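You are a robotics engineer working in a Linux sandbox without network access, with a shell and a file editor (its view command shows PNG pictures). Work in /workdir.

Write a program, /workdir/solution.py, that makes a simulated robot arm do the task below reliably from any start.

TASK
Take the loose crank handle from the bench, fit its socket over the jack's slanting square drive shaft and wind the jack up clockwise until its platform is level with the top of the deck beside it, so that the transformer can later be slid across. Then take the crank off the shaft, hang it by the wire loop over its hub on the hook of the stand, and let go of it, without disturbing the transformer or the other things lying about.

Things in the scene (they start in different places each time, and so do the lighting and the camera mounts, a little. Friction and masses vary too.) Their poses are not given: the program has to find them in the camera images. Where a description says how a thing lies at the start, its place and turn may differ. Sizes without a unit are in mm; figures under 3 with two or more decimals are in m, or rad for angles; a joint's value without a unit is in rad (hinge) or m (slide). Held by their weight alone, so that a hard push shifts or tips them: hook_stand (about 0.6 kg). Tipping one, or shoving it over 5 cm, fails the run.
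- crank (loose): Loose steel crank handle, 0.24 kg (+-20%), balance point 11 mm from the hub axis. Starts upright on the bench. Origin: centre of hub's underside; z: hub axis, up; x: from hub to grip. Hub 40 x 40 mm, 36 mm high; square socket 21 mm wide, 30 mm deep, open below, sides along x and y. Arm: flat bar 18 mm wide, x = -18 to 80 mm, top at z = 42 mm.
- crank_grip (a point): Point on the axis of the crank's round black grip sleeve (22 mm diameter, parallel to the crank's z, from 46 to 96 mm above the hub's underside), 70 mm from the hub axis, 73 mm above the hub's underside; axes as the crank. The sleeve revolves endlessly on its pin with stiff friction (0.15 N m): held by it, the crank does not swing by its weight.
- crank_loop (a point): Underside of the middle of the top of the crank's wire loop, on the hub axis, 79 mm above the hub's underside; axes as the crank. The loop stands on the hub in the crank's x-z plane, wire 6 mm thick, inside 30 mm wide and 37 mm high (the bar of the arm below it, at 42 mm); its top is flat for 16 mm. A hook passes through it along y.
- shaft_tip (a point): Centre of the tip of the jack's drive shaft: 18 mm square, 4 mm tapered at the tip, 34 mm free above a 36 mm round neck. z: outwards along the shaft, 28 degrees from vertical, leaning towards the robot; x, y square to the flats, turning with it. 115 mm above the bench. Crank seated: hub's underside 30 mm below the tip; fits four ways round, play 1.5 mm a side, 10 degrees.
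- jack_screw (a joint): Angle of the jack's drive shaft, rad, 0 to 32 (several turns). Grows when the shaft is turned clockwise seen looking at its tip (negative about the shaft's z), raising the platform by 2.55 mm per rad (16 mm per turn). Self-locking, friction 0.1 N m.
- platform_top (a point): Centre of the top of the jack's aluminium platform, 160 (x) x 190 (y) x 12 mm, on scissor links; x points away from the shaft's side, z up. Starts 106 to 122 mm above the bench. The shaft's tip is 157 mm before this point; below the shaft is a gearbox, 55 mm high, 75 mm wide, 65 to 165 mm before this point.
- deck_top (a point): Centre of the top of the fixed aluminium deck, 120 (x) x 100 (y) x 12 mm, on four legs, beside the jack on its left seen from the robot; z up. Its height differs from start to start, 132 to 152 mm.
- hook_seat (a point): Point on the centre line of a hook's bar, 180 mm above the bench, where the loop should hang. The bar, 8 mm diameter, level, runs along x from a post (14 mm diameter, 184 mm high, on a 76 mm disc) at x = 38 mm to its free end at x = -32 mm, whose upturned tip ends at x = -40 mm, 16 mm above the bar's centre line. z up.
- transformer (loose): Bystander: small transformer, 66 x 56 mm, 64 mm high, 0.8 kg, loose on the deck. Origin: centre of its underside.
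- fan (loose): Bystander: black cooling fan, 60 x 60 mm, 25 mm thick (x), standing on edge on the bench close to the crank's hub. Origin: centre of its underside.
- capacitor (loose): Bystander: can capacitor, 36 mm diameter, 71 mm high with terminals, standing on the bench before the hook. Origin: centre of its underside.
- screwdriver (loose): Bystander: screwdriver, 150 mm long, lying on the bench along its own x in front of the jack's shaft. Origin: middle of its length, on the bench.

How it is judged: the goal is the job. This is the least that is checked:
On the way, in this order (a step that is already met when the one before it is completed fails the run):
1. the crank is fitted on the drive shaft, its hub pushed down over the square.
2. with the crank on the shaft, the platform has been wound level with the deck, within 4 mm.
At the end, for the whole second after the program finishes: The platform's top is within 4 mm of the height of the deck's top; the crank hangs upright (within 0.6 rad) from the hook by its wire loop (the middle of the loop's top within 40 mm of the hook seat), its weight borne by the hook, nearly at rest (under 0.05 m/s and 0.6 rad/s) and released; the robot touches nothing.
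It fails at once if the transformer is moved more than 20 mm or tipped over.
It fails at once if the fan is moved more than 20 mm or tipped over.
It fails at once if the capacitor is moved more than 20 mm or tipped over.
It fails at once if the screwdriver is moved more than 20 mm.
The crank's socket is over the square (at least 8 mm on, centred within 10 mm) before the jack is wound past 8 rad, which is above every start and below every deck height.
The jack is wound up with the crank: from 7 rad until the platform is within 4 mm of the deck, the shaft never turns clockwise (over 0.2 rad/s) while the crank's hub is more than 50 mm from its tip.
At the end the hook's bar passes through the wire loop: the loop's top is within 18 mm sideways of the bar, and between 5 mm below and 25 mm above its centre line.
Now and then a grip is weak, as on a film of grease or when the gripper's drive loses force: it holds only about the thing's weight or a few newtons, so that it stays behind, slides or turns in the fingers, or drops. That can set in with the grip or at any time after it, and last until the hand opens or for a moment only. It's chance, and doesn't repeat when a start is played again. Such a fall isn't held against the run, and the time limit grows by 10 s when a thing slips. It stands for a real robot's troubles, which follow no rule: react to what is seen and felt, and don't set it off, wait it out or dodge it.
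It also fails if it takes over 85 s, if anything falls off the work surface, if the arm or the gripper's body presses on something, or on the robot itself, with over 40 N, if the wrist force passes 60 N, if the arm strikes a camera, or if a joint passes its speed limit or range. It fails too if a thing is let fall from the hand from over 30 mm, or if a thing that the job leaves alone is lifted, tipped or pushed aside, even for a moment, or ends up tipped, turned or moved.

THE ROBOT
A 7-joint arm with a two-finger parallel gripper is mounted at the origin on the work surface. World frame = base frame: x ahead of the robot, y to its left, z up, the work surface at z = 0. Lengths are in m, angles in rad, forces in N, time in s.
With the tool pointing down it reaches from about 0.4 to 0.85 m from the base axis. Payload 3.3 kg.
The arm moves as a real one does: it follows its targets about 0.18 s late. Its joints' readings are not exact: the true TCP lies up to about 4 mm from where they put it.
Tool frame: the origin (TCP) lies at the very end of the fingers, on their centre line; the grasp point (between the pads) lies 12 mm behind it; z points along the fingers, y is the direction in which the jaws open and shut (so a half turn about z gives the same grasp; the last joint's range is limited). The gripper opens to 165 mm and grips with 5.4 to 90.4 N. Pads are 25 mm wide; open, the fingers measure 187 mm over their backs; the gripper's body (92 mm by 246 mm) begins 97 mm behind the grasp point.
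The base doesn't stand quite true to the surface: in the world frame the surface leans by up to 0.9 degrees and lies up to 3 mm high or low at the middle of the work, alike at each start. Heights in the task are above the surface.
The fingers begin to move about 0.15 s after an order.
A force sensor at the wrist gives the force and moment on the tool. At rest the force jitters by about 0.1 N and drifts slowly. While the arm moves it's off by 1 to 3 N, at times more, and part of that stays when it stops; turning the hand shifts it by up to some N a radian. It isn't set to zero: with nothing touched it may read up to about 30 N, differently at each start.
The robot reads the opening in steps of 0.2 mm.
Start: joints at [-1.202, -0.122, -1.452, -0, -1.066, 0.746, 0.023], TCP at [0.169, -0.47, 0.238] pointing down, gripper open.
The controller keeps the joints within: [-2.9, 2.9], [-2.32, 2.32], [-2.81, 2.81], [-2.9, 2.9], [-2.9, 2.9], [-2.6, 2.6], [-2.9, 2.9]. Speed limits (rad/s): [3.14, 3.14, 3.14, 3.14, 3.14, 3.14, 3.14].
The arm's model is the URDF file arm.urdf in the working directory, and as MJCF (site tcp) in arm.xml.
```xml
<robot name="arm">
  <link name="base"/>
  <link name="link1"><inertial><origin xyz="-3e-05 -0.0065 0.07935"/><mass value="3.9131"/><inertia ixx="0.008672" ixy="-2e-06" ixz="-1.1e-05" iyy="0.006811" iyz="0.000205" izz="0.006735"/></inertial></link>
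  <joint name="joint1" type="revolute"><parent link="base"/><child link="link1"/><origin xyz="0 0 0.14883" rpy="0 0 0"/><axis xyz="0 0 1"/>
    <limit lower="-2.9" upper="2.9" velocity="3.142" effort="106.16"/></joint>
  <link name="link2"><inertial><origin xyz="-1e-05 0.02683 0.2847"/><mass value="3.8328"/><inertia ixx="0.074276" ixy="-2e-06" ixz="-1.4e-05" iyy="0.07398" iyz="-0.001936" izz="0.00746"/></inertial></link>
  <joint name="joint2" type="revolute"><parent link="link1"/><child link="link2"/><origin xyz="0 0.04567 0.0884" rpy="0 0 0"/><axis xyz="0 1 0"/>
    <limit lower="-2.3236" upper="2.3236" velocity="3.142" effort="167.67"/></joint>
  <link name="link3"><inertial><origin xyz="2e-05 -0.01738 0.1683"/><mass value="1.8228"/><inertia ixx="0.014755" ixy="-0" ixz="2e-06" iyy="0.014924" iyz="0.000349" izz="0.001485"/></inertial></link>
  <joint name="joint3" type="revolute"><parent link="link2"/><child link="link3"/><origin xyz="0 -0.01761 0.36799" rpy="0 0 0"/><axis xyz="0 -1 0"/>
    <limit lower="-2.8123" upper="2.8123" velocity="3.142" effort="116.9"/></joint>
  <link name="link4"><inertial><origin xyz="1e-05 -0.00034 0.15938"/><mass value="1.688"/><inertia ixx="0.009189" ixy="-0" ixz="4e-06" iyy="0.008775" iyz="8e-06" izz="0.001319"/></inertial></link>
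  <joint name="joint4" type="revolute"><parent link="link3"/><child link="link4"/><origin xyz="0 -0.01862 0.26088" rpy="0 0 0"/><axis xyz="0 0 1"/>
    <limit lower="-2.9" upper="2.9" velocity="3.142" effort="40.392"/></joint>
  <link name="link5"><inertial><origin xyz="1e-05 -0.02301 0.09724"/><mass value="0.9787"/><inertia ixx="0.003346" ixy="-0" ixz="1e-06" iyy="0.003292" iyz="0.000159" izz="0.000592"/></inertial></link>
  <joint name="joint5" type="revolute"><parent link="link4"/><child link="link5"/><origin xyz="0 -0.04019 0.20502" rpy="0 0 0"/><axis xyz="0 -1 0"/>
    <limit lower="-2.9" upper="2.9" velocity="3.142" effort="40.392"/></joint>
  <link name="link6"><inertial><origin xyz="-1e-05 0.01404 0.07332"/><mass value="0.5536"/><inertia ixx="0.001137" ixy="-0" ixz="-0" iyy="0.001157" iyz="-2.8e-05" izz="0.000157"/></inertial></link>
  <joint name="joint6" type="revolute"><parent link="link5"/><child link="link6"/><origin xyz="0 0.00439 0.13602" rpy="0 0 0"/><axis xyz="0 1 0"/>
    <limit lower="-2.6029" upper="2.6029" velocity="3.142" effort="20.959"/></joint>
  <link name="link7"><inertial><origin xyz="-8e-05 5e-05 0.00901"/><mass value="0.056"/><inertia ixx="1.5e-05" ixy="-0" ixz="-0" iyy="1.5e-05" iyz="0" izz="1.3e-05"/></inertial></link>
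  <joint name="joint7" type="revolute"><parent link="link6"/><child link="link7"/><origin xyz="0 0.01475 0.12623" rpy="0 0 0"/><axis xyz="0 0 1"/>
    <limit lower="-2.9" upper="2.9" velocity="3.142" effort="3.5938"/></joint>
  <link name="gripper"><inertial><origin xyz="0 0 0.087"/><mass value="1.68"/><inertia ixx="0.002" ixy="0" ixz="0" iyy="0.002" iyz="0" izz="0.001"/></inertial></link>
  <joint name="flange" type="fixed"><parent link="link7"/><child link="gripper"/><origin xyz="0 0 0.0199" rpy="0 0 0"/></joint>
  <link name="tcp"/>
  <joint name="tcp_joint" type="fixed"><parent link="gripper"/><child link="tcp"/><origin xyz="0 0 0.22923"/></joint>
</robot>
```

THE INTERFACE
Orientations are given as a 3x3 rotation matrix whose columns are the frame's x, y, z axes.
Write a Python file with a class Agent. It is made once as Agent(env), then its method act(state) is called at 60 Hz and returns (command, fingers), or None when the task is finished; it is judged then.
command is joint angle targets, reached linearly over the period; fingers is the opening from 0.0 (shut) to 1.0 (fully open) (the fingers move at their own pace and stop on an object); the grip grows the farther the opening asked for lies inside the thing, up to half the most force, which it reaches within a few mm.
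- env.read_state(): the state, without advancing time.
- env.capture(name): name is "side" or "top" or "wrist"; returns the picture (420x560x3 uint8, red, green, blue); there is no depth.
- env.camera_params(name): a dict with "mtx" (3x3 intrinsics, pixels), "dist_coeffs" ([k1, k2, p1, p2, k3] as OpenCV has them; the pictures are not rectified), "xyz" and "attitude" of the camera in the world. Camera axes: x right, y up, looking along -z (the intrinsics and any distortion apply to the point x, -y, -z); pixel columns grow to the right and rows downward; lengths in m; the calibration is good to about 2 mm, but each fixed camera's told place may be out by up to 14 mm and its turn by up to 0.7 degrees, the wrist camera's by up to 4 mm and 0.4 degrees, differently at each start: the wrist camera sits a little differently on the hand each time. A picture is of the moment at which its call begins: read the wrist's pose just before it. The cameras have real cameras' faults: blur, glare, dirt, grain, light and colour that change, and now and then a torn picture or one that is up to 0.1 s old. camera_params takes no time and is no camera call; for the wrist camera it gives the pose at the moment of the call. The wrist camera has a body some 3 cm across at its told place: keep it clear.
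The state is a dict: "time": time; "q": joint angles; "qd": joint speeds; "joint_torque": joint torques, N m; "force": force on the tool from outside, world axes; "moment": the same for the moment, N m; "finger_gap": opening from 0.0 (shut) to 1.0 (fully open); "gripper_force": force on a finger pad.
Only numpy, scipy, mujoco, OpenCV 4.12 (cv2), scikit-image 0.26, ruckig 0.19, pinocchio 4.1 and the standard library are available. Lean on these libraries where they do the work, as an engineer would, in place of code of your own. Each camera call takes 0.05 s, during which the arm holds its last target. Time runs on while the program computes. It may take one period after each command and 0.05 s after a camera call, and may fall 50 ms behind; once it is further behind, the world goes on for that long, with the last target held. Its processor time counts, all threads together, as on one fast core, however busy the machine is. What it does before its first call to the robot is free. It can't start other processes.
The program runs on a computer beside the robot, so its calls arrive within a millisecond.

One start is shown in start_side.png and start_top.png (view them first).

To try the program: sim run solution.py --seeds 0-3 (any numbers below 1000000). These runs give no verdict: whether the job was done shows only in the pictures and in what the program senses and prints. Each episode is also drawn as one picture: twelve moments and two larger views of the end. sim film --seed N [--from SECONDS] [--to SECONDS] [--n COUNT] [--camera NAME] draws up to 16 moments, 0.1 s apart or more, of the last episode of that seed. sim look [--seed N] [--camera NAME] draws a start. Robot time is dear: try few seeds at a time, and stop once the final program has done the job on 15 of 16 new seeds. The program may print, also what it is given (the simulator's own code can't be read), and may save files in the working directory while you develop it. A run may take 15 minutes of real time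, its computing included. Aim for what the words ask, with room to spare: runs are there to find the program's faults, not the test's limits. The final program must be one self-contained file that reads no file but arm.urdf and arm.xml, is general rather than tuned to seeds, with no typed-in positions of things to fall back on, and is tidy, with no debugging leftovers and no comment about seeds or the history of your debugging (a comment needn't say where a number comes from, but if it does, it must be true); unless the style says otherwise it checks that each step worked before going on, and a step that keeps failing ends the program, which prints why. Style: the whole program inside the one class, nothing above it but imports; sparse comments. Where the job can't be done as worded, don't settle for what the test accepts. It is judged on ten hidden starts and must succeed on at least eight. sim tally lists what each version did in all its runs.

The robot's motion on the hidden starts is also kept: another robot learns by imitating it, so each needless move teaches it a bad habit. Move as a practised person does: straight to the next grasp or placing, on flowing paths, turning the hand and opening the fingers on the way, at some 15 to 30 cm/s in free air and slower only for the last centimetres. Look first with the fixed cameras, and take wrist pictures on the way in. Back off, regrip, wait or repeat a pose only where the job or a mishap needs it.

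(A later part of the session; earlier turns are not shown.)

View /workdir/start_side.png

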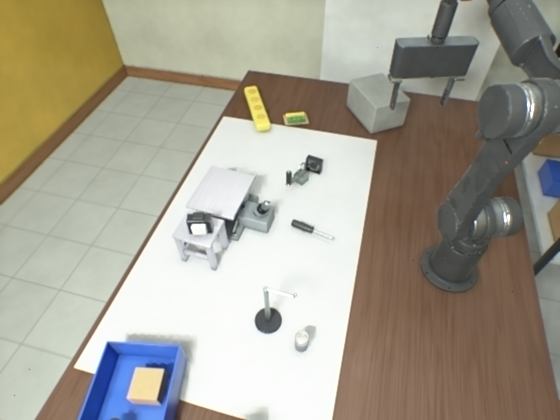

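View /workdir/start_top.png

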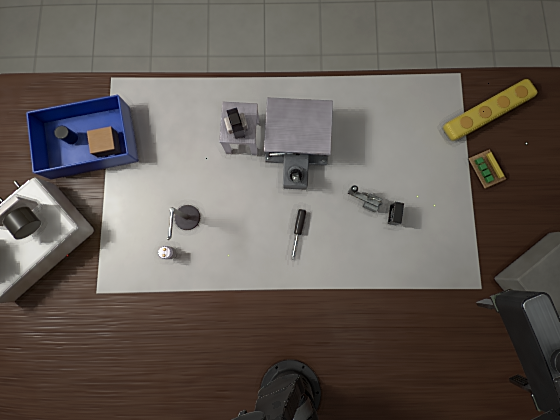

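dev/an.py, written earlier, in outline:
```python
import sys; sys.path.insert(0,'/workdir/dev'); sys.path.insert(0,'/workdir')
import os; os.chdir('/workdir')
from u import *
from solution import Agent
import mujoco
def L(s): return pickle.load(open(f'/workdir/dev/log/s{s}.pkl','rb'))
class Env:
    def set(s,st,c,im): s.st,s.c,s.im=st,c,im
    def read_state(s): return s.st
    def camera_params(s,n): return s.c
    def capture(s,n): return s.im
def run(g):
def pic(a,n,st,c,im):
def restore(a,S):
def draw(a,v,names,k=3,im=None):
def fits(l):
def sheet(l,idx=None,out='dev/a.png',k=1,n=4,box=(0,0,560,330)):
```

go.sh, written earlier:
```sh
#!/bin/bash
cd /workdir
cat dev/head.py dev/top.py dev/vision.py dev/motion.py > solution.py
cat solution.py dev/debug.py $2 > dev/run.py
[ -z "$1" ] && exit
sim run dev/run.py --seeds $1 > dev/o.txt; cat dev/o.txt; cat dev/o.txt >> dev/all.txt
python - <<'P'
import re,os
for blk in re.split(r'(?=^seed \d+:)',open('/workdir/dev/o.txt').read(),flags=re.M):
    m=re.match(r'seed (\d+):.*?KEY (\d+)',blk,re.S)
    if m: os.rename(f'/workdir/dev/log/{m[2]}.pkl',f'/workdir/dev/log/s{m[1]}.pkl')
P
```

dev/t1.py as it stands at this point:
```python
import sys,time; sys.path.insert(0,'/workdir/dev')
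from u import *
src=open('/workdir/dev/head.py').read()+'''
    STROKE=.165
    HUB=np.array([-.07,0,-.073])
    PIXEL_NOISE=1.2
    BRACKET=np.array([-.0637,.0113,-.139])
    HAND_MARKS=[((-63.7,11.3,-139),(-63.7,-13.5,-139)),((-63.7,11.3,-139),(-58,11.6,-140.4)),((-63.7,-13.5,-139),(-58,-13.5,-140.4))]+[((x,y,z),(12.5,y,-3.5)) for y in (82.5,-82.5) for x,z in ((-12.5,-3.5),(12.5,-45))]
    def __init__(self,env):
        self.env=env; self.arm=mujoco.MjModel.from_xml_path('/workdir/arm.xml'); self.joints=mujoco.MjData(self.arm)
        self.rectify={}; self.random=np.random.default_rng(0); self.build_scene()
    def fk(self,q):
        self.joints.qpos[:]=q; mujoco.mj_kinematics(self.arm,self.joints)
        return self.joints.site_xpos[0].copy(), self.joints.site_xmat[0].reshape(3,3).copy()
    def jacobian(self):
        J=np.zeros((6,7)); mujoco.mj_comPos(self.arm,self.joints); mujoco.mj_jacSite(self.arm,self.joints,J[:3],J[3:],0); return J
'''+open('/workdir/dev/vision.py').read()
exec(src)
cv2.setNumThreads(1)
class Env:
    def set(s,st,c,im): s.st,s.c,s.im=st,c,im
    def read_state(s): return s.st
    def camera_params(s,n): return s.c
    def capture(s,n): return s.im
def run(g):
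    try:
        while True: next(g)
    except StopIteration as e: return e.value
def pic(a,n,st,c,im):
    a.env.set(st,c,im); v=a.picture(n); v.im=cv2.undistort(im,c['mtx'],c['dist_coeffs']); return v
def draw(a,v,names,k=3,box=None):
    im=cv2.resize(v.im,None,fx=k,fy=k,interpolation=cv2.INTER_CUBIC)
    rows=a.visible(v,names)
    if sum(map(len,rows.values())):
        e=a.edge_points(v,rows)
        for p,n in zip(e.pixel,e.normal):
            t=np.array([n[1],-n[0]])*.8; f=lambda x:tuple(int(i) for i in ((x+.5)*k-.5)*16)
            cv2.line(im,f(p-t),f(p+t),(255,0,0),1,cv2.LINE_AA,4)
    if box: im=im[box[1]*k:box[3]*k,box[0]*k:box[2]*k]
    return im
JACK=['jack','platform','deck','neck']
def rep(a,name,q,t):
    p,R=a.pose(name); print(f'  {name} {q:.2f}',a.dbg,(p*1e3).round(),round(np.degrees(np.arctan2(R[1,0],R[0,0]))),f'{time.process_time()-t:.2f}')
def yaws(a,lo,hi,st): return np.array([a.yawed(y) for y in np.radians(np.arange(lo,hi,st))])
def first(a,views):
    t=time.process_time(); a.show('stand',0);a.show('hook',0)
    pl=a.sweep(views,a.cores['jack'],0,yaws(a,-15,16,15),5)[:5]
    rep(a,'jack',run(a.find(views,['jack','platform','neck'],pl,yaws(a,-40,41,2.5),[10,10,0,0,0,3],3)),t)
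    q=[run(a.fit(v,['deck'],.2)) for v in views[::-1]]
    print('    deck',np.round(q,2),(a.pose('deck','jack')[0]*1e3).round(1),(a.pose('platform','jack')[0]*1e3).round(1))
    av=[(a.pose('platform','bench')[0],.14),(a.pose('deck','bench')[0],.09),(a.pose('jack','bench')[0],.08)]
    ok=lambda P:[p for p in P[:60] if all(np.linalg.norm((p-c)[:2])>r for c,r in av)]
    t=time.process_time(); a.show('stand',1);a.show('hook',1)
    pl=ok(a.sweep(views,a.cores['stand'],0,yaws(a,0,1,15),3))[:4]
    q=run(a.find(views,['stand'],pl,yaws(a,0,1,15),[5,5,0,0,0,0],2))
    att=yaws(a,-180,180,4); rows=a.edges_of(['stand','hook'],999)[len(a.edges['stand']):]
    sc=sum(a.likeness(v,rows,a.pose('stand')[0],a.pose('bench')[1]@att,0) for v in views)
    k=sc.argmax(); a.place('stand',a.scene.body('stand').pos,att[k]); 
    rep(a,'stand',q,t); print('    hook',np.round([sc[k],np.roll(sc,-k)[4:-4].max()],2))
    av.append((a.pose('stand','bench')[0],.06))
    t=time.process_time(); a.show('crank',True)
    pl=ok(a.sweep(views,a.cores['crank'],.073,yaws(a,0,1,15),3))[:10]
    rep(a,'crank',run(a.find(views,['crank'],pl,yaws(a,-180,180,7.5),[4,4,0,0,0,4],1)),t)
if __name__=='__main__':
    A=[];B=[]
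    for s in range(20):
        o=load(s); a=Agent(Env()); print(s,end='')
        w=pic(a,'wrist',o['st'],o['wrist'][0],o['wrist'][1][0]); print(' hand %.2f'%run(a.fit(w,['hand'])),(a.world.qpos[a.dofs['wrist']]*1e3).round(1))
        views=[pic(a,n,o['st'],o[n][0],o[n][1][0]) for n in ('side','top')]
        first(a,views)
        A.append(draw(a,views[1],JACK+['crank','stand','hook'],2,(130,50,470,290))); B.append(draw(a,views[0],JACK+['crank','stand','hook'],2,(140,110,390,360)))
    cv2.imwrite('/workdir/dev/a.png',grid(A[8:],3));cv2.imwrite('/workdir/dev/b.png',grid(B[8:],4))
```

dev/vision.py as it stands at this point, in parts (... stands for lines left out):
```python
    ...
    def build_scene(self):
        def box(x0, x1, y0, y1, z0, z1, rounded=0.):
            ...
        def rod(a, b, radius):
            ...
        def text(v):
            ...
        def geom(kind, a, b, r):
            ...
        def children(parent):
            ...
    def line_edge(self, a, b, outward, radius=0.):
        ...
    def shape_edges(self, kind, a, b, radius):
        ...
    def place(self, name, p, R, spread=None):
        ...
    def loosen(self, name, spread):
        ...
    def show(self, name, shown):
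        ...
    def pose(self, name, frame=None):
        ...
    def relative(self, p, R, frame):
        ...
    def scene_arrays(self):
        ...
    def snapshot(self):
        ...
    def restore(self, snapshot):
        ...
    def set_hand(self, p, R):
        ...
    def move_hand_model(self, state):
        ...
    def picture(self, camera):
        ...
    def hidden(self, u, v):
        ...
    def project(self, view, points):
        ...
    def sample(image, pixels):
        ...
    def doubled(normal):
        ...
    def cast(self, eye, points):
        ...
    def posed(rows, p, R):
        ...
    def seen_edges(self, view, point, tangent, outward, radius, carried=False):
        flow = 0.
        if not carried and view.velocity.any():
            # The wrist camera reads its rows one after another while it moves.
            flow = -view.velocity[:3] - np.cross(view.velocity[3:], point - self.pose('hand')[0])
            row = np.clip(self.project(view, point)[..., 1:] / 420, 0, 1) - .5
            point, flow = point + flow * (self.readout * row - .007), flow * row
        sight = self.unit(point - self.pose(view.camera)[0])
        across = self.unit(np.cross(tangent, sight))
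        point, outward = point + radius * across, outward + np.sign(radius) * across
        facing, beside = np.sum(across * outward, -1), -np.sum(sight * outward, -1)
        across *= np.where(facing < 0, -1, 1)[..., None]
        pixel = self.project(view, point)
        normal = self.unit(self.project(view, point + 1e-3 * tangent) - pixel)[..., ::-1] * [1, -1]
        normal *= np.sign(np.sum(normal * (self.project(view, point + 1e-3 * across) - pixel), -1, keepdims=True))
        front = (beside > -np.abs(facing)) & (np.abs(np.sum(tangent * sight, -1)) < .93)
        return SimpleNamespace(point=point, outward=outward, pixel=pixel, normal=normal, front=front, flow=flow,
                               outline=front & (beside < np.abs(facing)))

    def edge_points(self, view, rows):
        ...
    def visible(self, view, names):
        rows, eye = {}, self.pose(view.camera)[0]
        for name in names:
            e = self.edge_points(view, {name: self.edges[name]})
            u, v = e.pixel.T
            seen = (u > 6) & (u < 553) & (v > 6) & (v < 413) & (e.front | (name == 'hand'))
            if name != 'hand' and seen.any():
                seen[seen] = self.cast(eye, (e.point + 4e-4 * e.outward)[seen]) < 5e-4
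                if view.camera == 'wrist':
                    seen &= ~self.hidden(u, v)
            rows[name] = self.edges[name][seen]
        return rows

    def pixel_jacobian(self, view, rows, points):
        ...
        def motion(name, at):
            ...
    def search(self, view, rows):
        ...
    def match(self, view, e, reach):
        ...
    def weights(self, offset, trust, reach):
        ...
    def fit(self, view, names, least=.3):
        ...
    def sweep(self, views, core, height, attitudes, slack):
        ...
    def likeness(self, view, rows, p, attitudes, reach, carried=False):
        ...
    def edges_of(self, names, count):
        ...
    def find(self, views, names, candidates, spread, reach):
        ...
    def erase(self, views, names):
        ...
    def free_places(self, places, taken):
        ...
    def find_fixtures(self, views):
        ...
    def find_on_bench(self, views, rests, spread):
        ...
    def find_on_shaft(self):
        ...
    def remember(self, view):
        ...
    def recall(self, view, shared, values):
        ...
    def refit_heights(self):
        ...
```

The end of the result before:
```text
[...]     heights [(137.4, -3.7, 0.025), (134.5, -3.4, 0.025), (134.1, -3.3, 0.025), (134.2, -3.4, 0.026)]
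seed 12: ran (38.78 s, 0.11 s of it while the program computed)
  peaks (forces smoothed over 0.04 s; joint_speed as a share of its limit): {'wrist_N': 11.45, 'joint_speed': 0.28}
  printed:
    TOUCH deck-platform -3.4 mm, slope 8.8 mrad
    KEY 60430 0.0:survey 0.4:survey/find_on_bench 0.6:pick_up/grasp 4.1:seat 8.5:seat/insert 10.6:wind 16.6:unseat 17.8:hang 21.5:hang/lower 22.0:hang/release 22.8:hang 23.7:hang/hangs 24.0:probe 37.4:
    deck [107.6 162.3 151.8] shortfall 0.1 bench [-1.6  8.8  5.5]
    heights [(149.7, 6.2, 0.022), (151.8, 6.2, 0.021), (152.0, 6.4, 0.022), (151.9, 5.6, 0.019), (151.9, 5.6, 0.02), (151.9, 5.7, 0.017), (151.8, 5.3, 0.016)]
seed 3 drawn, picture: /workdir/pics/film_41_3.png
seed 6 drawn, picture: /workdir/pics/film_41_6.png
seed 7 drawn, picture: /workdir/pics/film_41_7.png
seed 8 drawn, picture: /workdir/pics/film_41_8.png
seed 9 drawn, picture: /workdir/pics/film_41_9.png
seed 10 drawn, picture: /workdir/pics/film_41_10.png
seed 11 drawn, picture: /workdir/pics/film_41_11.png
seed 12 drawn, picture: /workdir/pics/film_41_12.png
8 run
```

```bash
cd /workdir && mkdir -p dev/log2 && cp dev/log/s{1,2,3,6,7,8,9,10,11,12}.pkl dev/log2/ && cat > dev/rl.py <<'E'
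from an import *
TRUE={1:1.4,2:-1.2,3:-1.1,6:-4.6,7:.1,8:-.3,9:-.1,10:1.1,11:-.1,12:-3.4}
def L2(s): return pickle.load(open(f'/workdir/dev/log2/s{s}.pkl','rb'))
def replay(s,cls=Agent,each=True,seatviews=False):
    l=L2(s); a=cls(Env())
    fx=[f for f in l['fits'] if f['names']==['stand']][-1]
    for i in (1,2) if l['pics'][1][0]=='side' else (2,3):
        v=pic(a,*l['pics'][i]); restore(a,fx['after']); v.i=i; a.remember(v)
    first=True
    for f in l['fits']:
        if f['names'][0]=='jack' and f['share']>.35 and (f['phase']=='wind' or seatviews and f['phase']=='seat'):
            keep=a.world.qpos.copy(); v=pic(a,*l['pics'][f['pic']]); v.i=f['pic']; restore(a,f['after']); a.remember(v)
            if not first:
                for n in('deck','platform'): a.world.qpos[a.dofs[n]]=keep[a.dofs[n]]
            if f['phase']=='wind': first=False; run(a.refit_heights())
    keep=a.world.qpos.copy(); restore(a,l['final'])
    for n in('deck','platform'): a.world.qpos[a.dofs[n]]=keep[a.dofs[n]]
    mujoco.mj_kinematics(a.scene,a.world)
    a.err=a.shortfall()*1e3-TRUE[s]
    return a
def show(a,out):
    T=[]; sh=[a.dofs['platform'].start+2]+list(a.dofs['deck'].start+np.array([0,1,2,5])); val=a.world.qpos[sh].copy()
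    for v in a.records:
        a.recall(v,sh,val); k=3 if v.camera=='wrist' else 7; im=draw(a,v,a.JACK+['deck'],k)
        c=a.project(v,a.pose('deck')[0]*.55+.45*a.pose('platform')[0]-[.03,0,0])*k; T.append(cv2.getRectSubPix(im,(660,560),tuple(np.maximum(c,(330,280)))))
        print(v.i,(v.pose*1e3).round(1),(v.velocity*1e3).round())
    cv2.imwrite(out,grid(T,3))
if __name__=='__main__':
    for s,o in((6,'a'),(12,'b')):
        a=replay(s); print(s,a.err,a.world.qpos[a.dofs['deck']]*1e3); show(a,f'dev/{o}.png')
E
OPENBLAS_NUM_THREADS=1 python dev/rl.py
```

View /workdir/dev/a.png

View /workdir/dev/b.png

```text
6 4.564878473730271 [19.08683773  2.43643283  6.2515555   0.          0.          6.03045003]
1 [ 0.1  0.3 -0.2 -0.8 -0.3 -0.8] [ 0.  0. -0.  0. -0.  0.]
2 [ 0.3 -0.1 -0.7 -0.2 -0.3 -2.8] [ 0.  0. -0.  0.  0.  0.]
9 [-0.4  0.7 -1.6  2.5  1.8 -1. ] [150.  14.  76.  -6.  14.  30.]
10 [ 0.5  0.2 -1.1 -0.1  0.7 -1.7] [ 105. -134.   62.   10.  -32.    8.]
11 [-0.   0.  -0.1  1.   0.6  0.1] [160.   2.  83.  20.  -8.  16.]
12 [ 0.   0.  -0.3 -0.9 -0.4 -0.5] [  93. -144.   56.  -51.  -26.  120.]
13 [ 0.2 -0.1 -0.2  0.3  0.7 -0.3] [  132.    89.    69.   601.   -10. -1155.]
12 3.458934723965373 [-7.35194711 -2.6377868   9.78929035  0.          0.          3.3506125 ]
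1 [-0.1 -0.1  0.  -0.1 -0.1 -0.5] [-0.  0. -0. -0.  0. -0.]
2 [-0.6 -0.3  1.1 -0.4  0.5  3.3] [ 0. -0. -0. -0. -0. -0.]
11 [-0.1  0.  -1.5  0.6 -0.3  0.3] [ 6.  4. -6. -1. -2. 11.]
12 [-0.  -0.1 -0.8  1.5 -0.8 -0.1] [ 21. -64.  19.   5. -11.   3.]
13 [ 0.5  0.  -1.4  0.3 -0.8  0.6] [ -45. -164.  -11.   -1.  -10.   -6.]
14 [-0.1 -0.3 -1.3 -0.3  1.1  1. ] [134. 106.  67.  29.   0.  14.]
15 [-0.3  0.1  0.7  1.1 -0.3 -2.3] [152. -60.  83.  16. -27.   1.]
16 [ 0.2  0.2 -0.1  0.9 -0.1 -1.8] [  48. -172.   28.   78.  -19. -162.]
17 [ 0.1 -0.2 -0.2 -0.2  1.9  1. ] [ 119.  115.   57.   99.   18. -152.]
```

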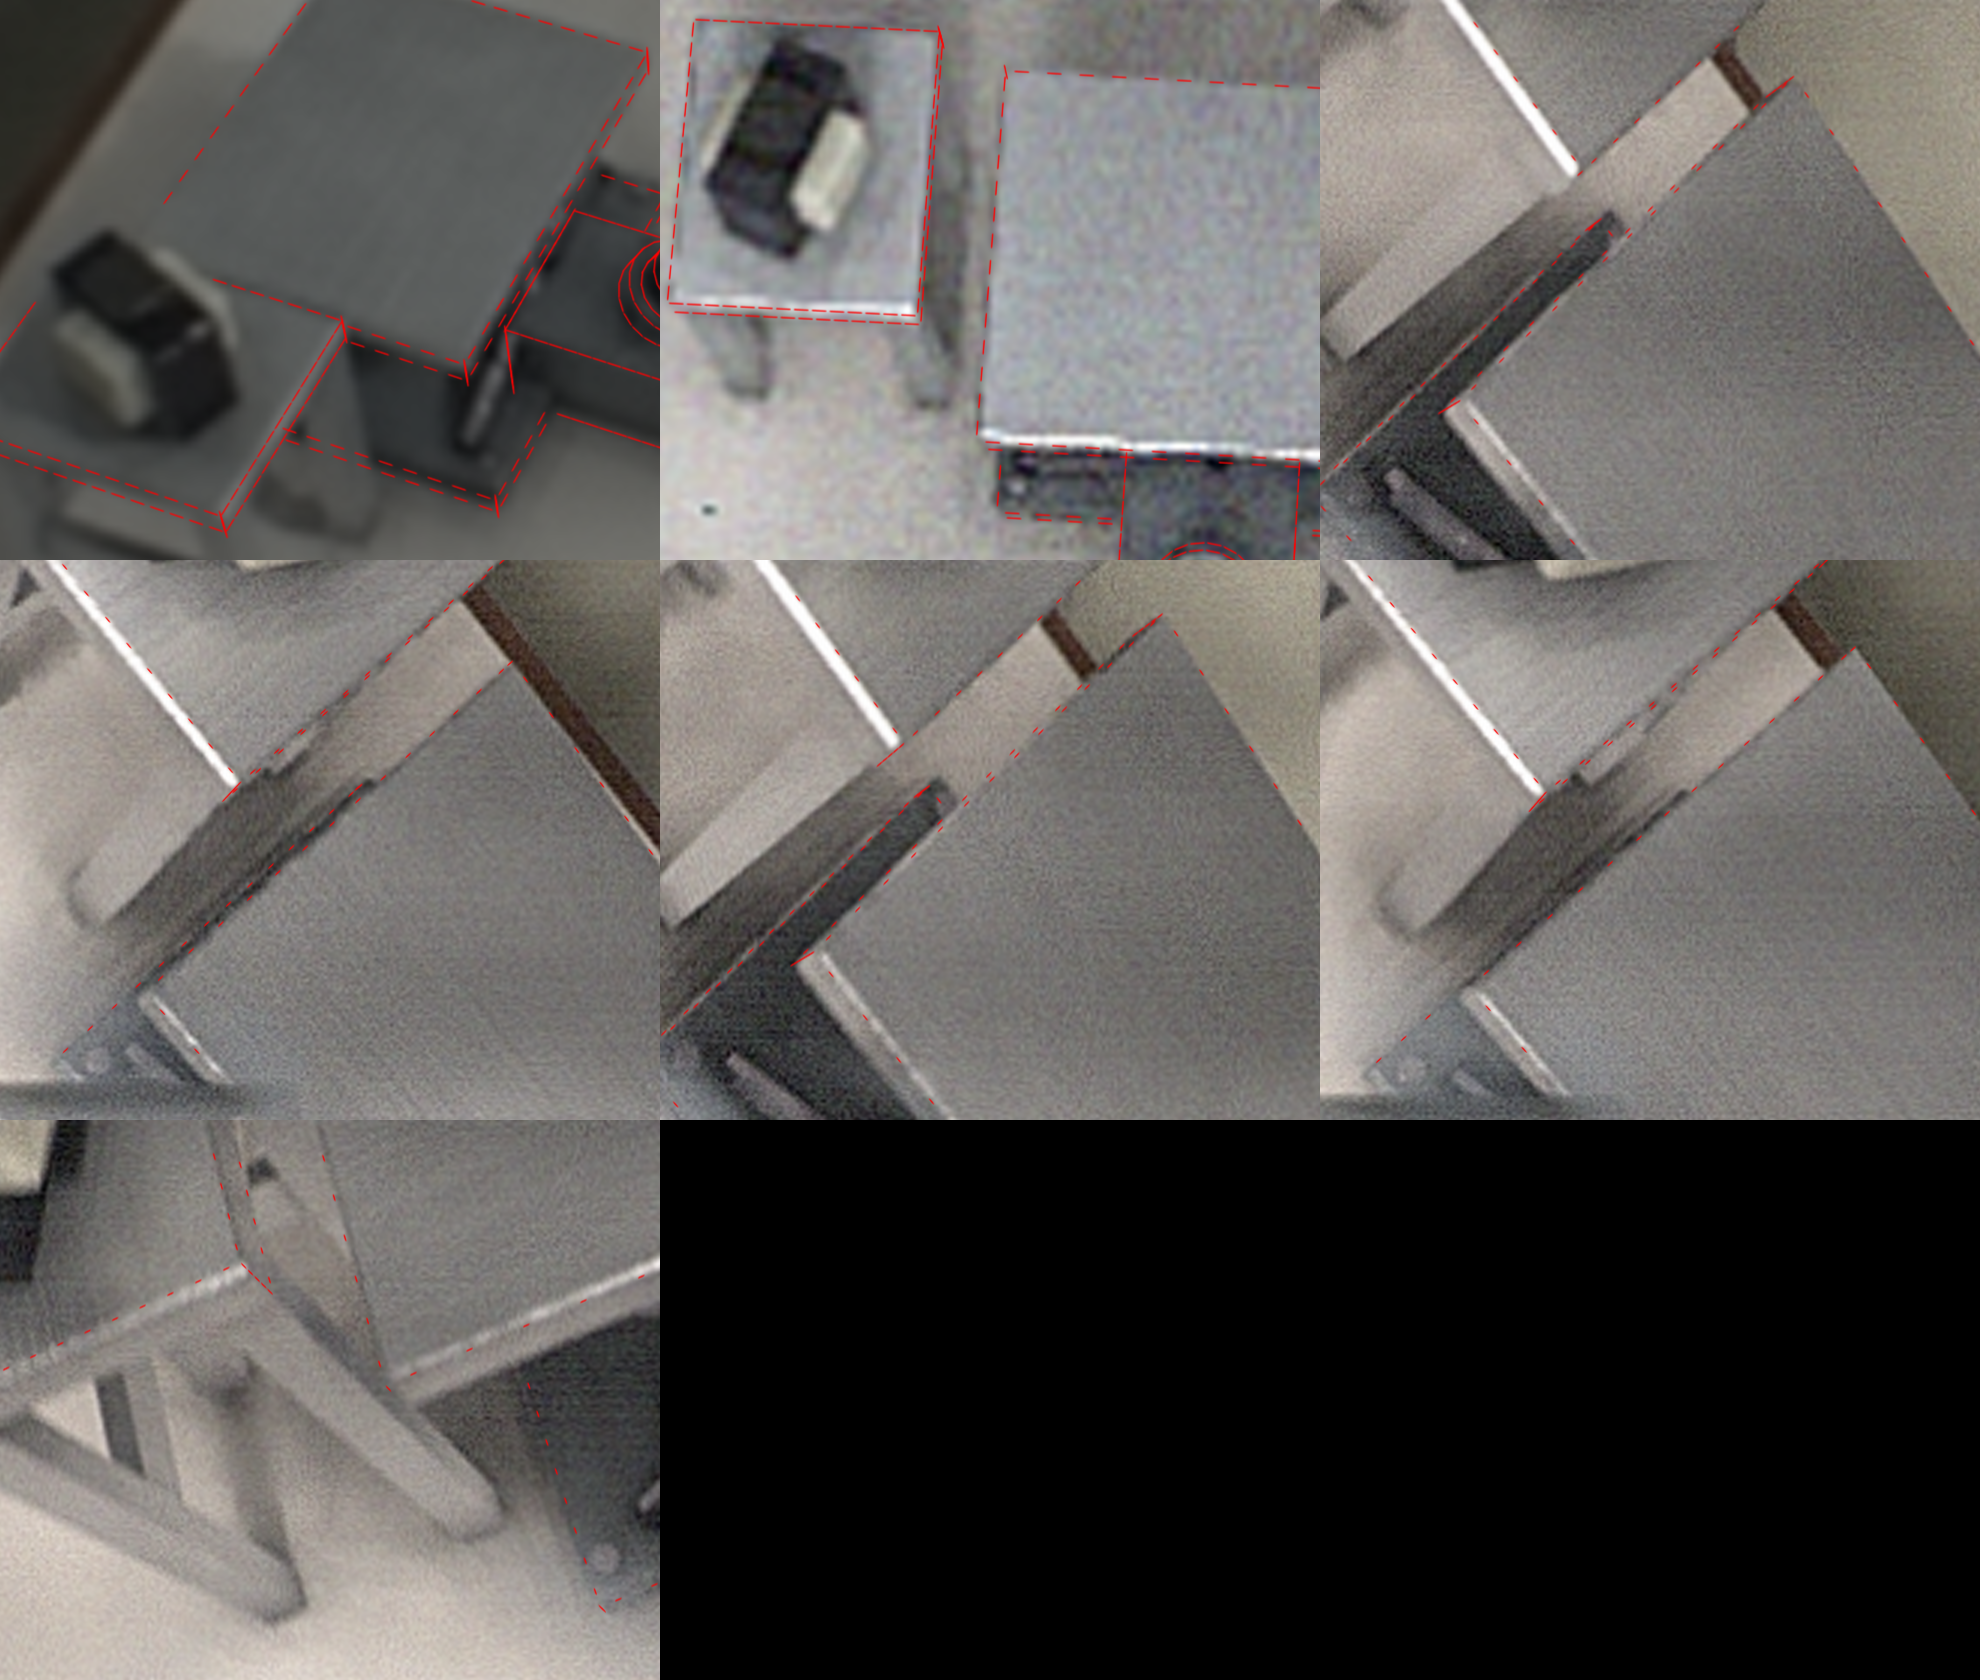

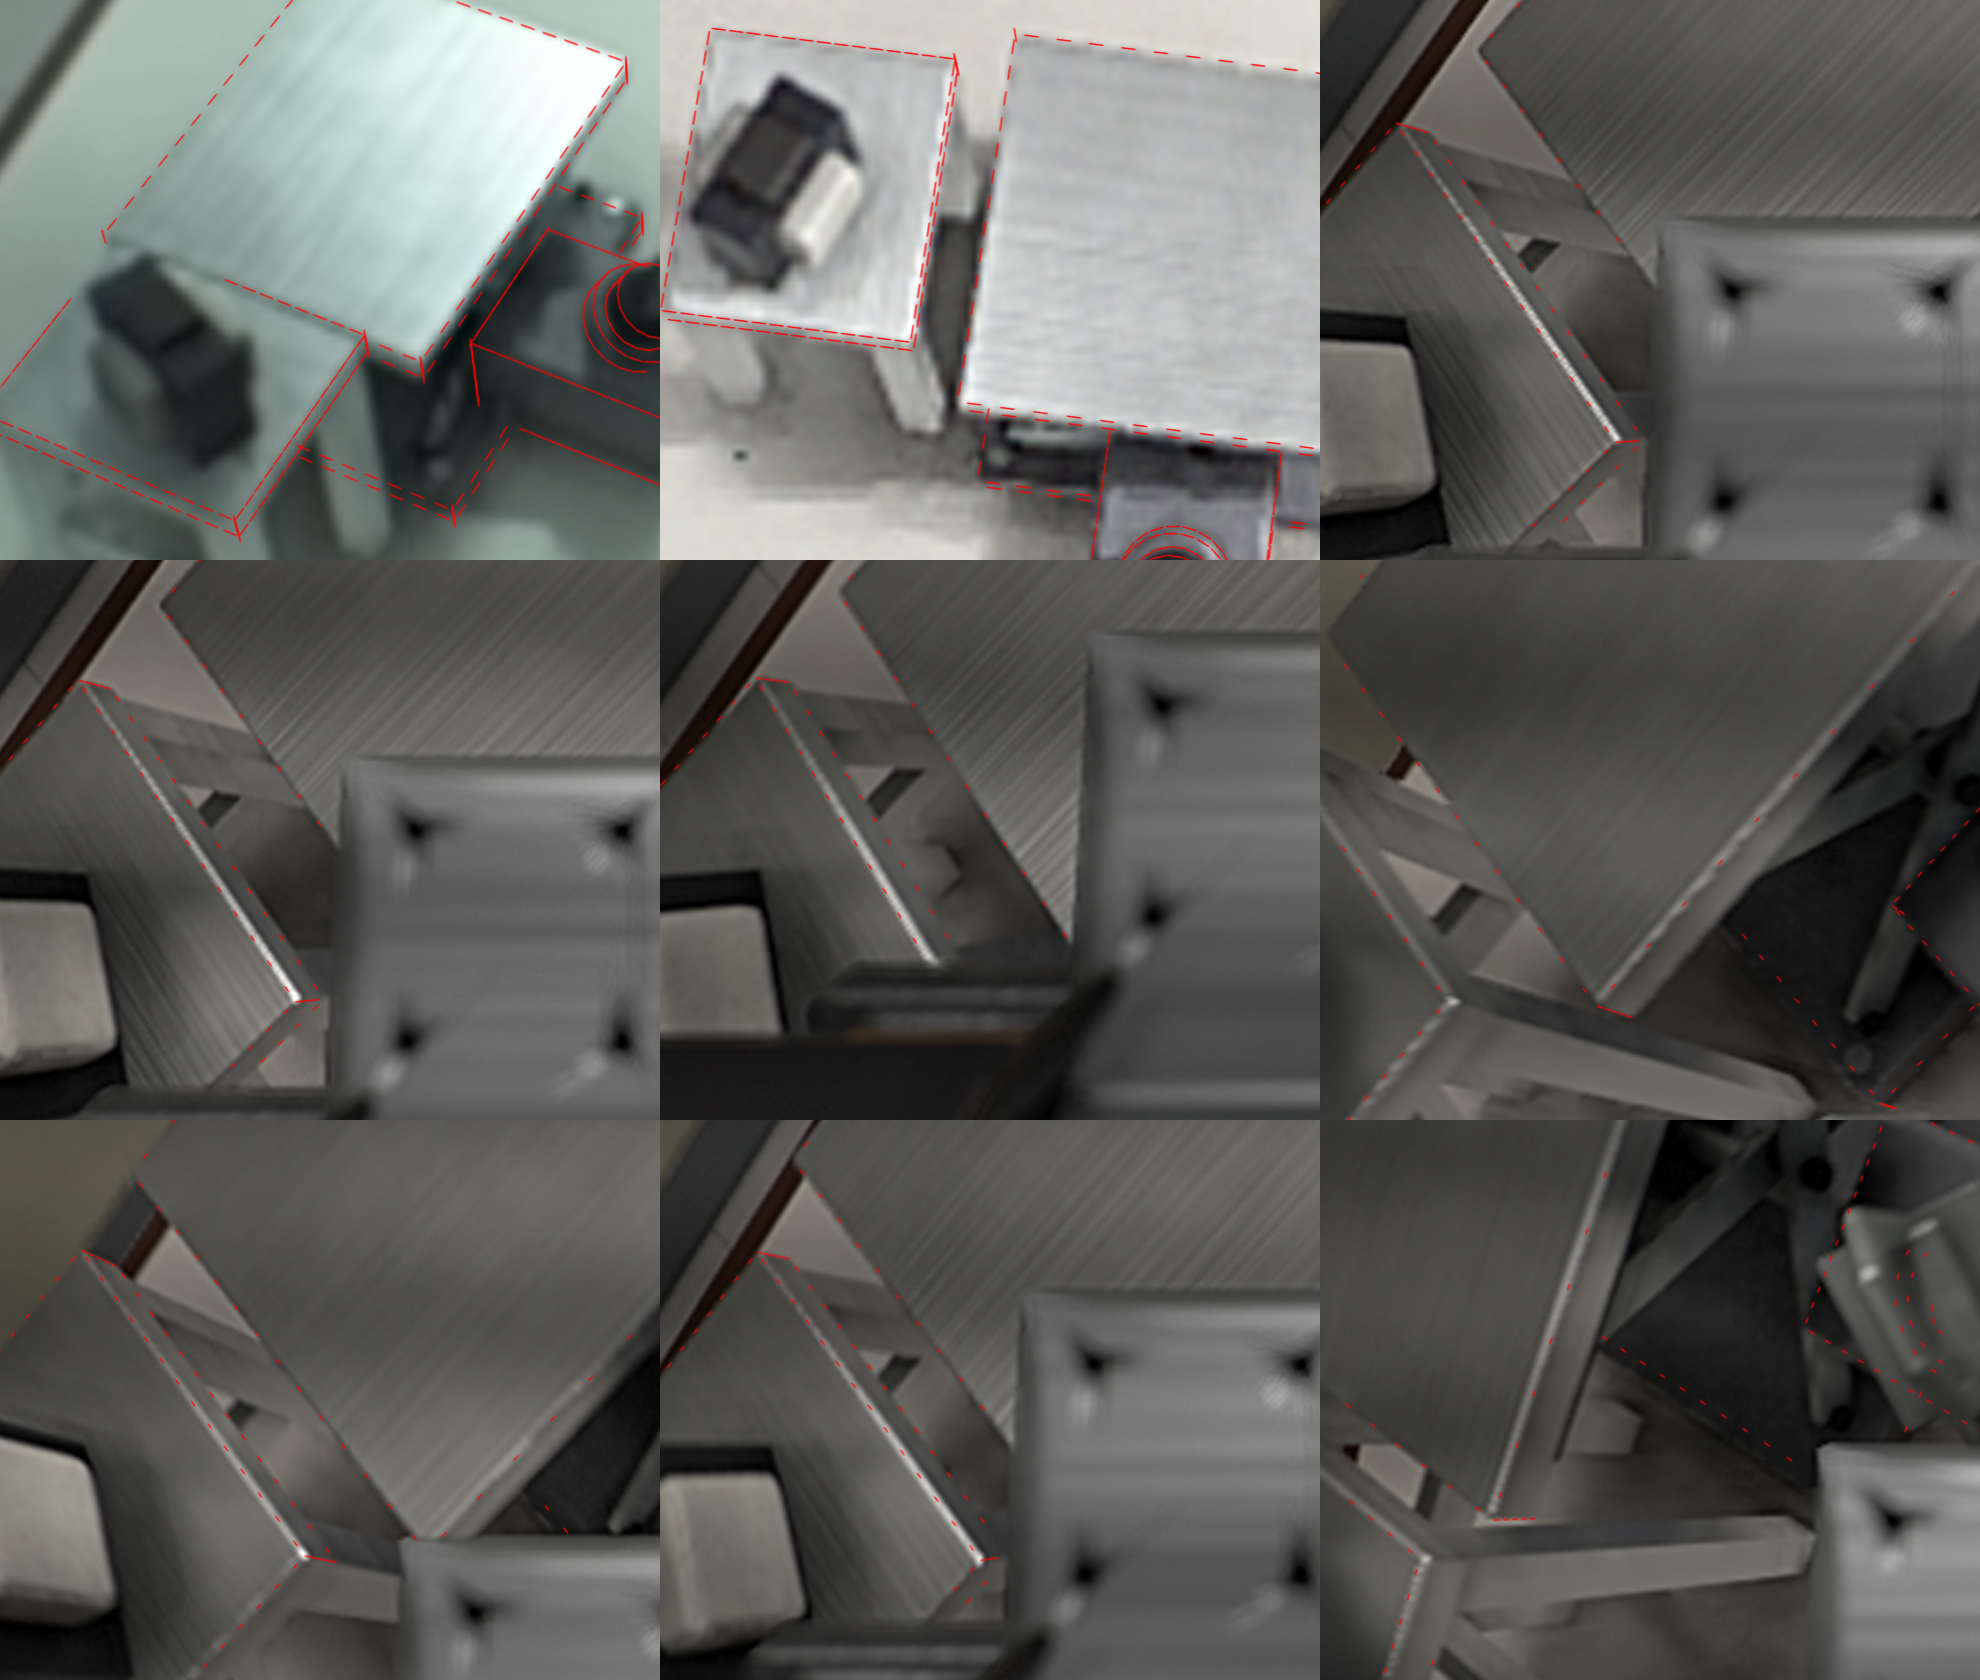

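```bash
cd /workdir && python - <<'E'
s=open('dev/vision.py').read()
def rep(a,b):
    global s
    assert a in s,a
    s=s.replace(a,b)
rep("        flow = 0.\n","        flow = moved = 0.\n")
rep("            point, flow = point + flow * (self.readout * row - .007), flow * row\n","            moved, flow = flow * (self.readout * row - .007), flow * row\n")
rep("        pixel = self.project(view, point)\n        normal = self.unit(","        skin, point = point + 4e-4 * outward, point + moved\n        pixel = self.project(view, point)\n        normal = self.unit(")
rep("point=point, outward=outward,","point=point, skin=skin,")
rep("(e.point + 4e-4 * e.outward)[seen]","e.skin[seen]")
open('dev/vision.py','w').write(s)
E
dev/go.sh; cat > dev/rl2.py <<'E'
from rl import *
from multiprocessing import Pool
class Down(Agent):
    def match(s,v,e,reach):
        o,t=super().match(v,e,reach); return o,t*np.where(e.outline,1,.15)
class Cent(Agent):
    W=.6
    def match(s,view,e,reach):
        o,t=super().match(view,e,reach)
        steps=np.arange(-5,5.1,.5); line=e.pixel[:,None]+steps[:,None]*e.normal[:,None]; along=(e.normal[:,::-1]*[1,-1])[:,None]
        g=sum(s.sample(view.gradient,line+k*along) for k in (-1.2,0,1.2))/3
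        st=np.sum(g*e.normal[:,None],2)**2*np.exp(-.5*(steps/(2.5 if view.camera=='wrist' else 1.3))**2)
        c=(st*steps).sum(1)/(st.sum(1)+1e-9)
        return np.where(e.outline,o,c),t*np.where(e.outline,1,s.W)
class Cent2(Cent): W=.2
def f(x):
    a=replay(x[1],globals()[x[0]],seatviews=x[2]); return a.err
if __name__=='__main__':
    with Pool(4) as P:
        for c in ('Agent','Down','Cent','Cent2'):
            for sv in (False,True):
                r=np.array(P.map(f,[(c,s,sv) for s in TRUE])); print(c,sv,r.round(1),'mean %.2f sd %.2f'%(r.mean(),r.std()))
E
OPENBLAS_NUM_THREADS=1 python dev/rl2.py
```

```text
Agent False [-1.8 -0.5  1.8  4.3  0.6  0.1 -0.1 -0.4  0.7  3.2] mean 0.80 sd 1.74
Agent True [-1.7  3.3  2.1  3.9 -0.3 -0.3 -0.4 -0.5  0.9  2.4] mean 0.94 sd 1.77
Down False [-1.6 -0.3  1.9  3.4  0.1  0.6  0.7 -1.4  0.5  1.6] mean 0.55 sd 1.43
Down True [-1.8  1.9  1.8  3.  -0.3  0.1  0.4 -0.8  0.9  1.3] mean 0.67 sd 1.34
Cent False [-1.3  1.1  1.8  3.1  0.2  0.4  1.  -0.1  0.6  1.8] mean 0.86 sd 1.15
Cent True [-1.4  2.   1.8  2.6 -0.3 -0.1  0.5 -0.3  0.9  1.5] mean 0.73 sd 1.19
Cent2 False [-1.5 -0.5  1.9  2.7  0.1  0.6  1.1 -0.9  0.4  1.9] mean 0.59 sd 1.28
Cent2 True [-1.7  1.8  1.8  1.9 -0.4  0.1  0.3 -0.   0.9  1.6] mean 0.62 sd 1.13
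```

```bash
cd /workdir && cat > dev/legs.py <<'E'
from rl2 import *
# votes for vertical edges around the deck's corners, and for feet, in the deck frame
xs=np.arange(-.07,.0701,.0005); ys=np.arange(-.06,.0601,.0005); G=np.stack(np.meshgrid(xs,ys,indexing='ij'),-1)
tot=np.zeros(G.shape[:2]); base=np.zeros((400,500)); 
for s in (7,8,9,10,11,2):
    a=replay(s,Cent,seatviews=True); sh=[a.dofs['platform'].start+2]+list(a.dofs['deck'].start+np.array([0,1,2,5])); val=a.world.qpos[sh].copy()
    for v in a.records[2:]:
        a.recall(v,sh,val); p,R=a.pose('deck'); h=a.pose('deck','jack')[0][2]
        for z in (.01,.025,.04,.055,.07,.1):
            P=(np.dstack([G,np.full(G.shape[:2],z-h)])@R.T+p).reshape(-1,3)
            e=a.seen_edges(v,P,np.tile(R[:,2],(len(P),1)),np.tile(R[:,0],(len(P),1)),np.zeros((len(P),1)))
            g=a.sample(v.gradient,e.pixel.reshape(*G.shape[:2],2)); n=e.normal.reshape(*G.shape[:2],2)
            r=(a.sample(v.lines,e.pixel.reshape(*G.shape[:2],2))*a.doubled(n)).sum(2)
            tot+=np.maximum(r,0)*np.tanh(np.abs((g*n).sum(2))/15)
im=cv2.resize(cv2.normalize(tot,None,0,255,cv2.NORM_MINMAX).astype(np.uint8),None,fx=5,fy=5); im=cv2.cvtColor(im,cv2.COLOR_GRAY2BGR)
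for x in range(-70,71,10): cv2.line(im,(0,(x+70)*10+2),(2000,(x+70)*10+2),(0,120,0)); cv2.putText(im,str(x),(0,(x+70)*10),0,.5,(0,0,255))
for y in range(-60,61,10): cv2.line(im,((y+60)*10+2,0),((y+60)*10+2,2000),(0,120,0)); cv2.putText(im,str(y),((y+60)*10,12),0,.5,(0,0,255))
cv2.imwrite('dev/a.png',im)
E
OPENBLAS_NUM_THREADS=1 python dev/legs.py
```

View /workdir/dev/a.png

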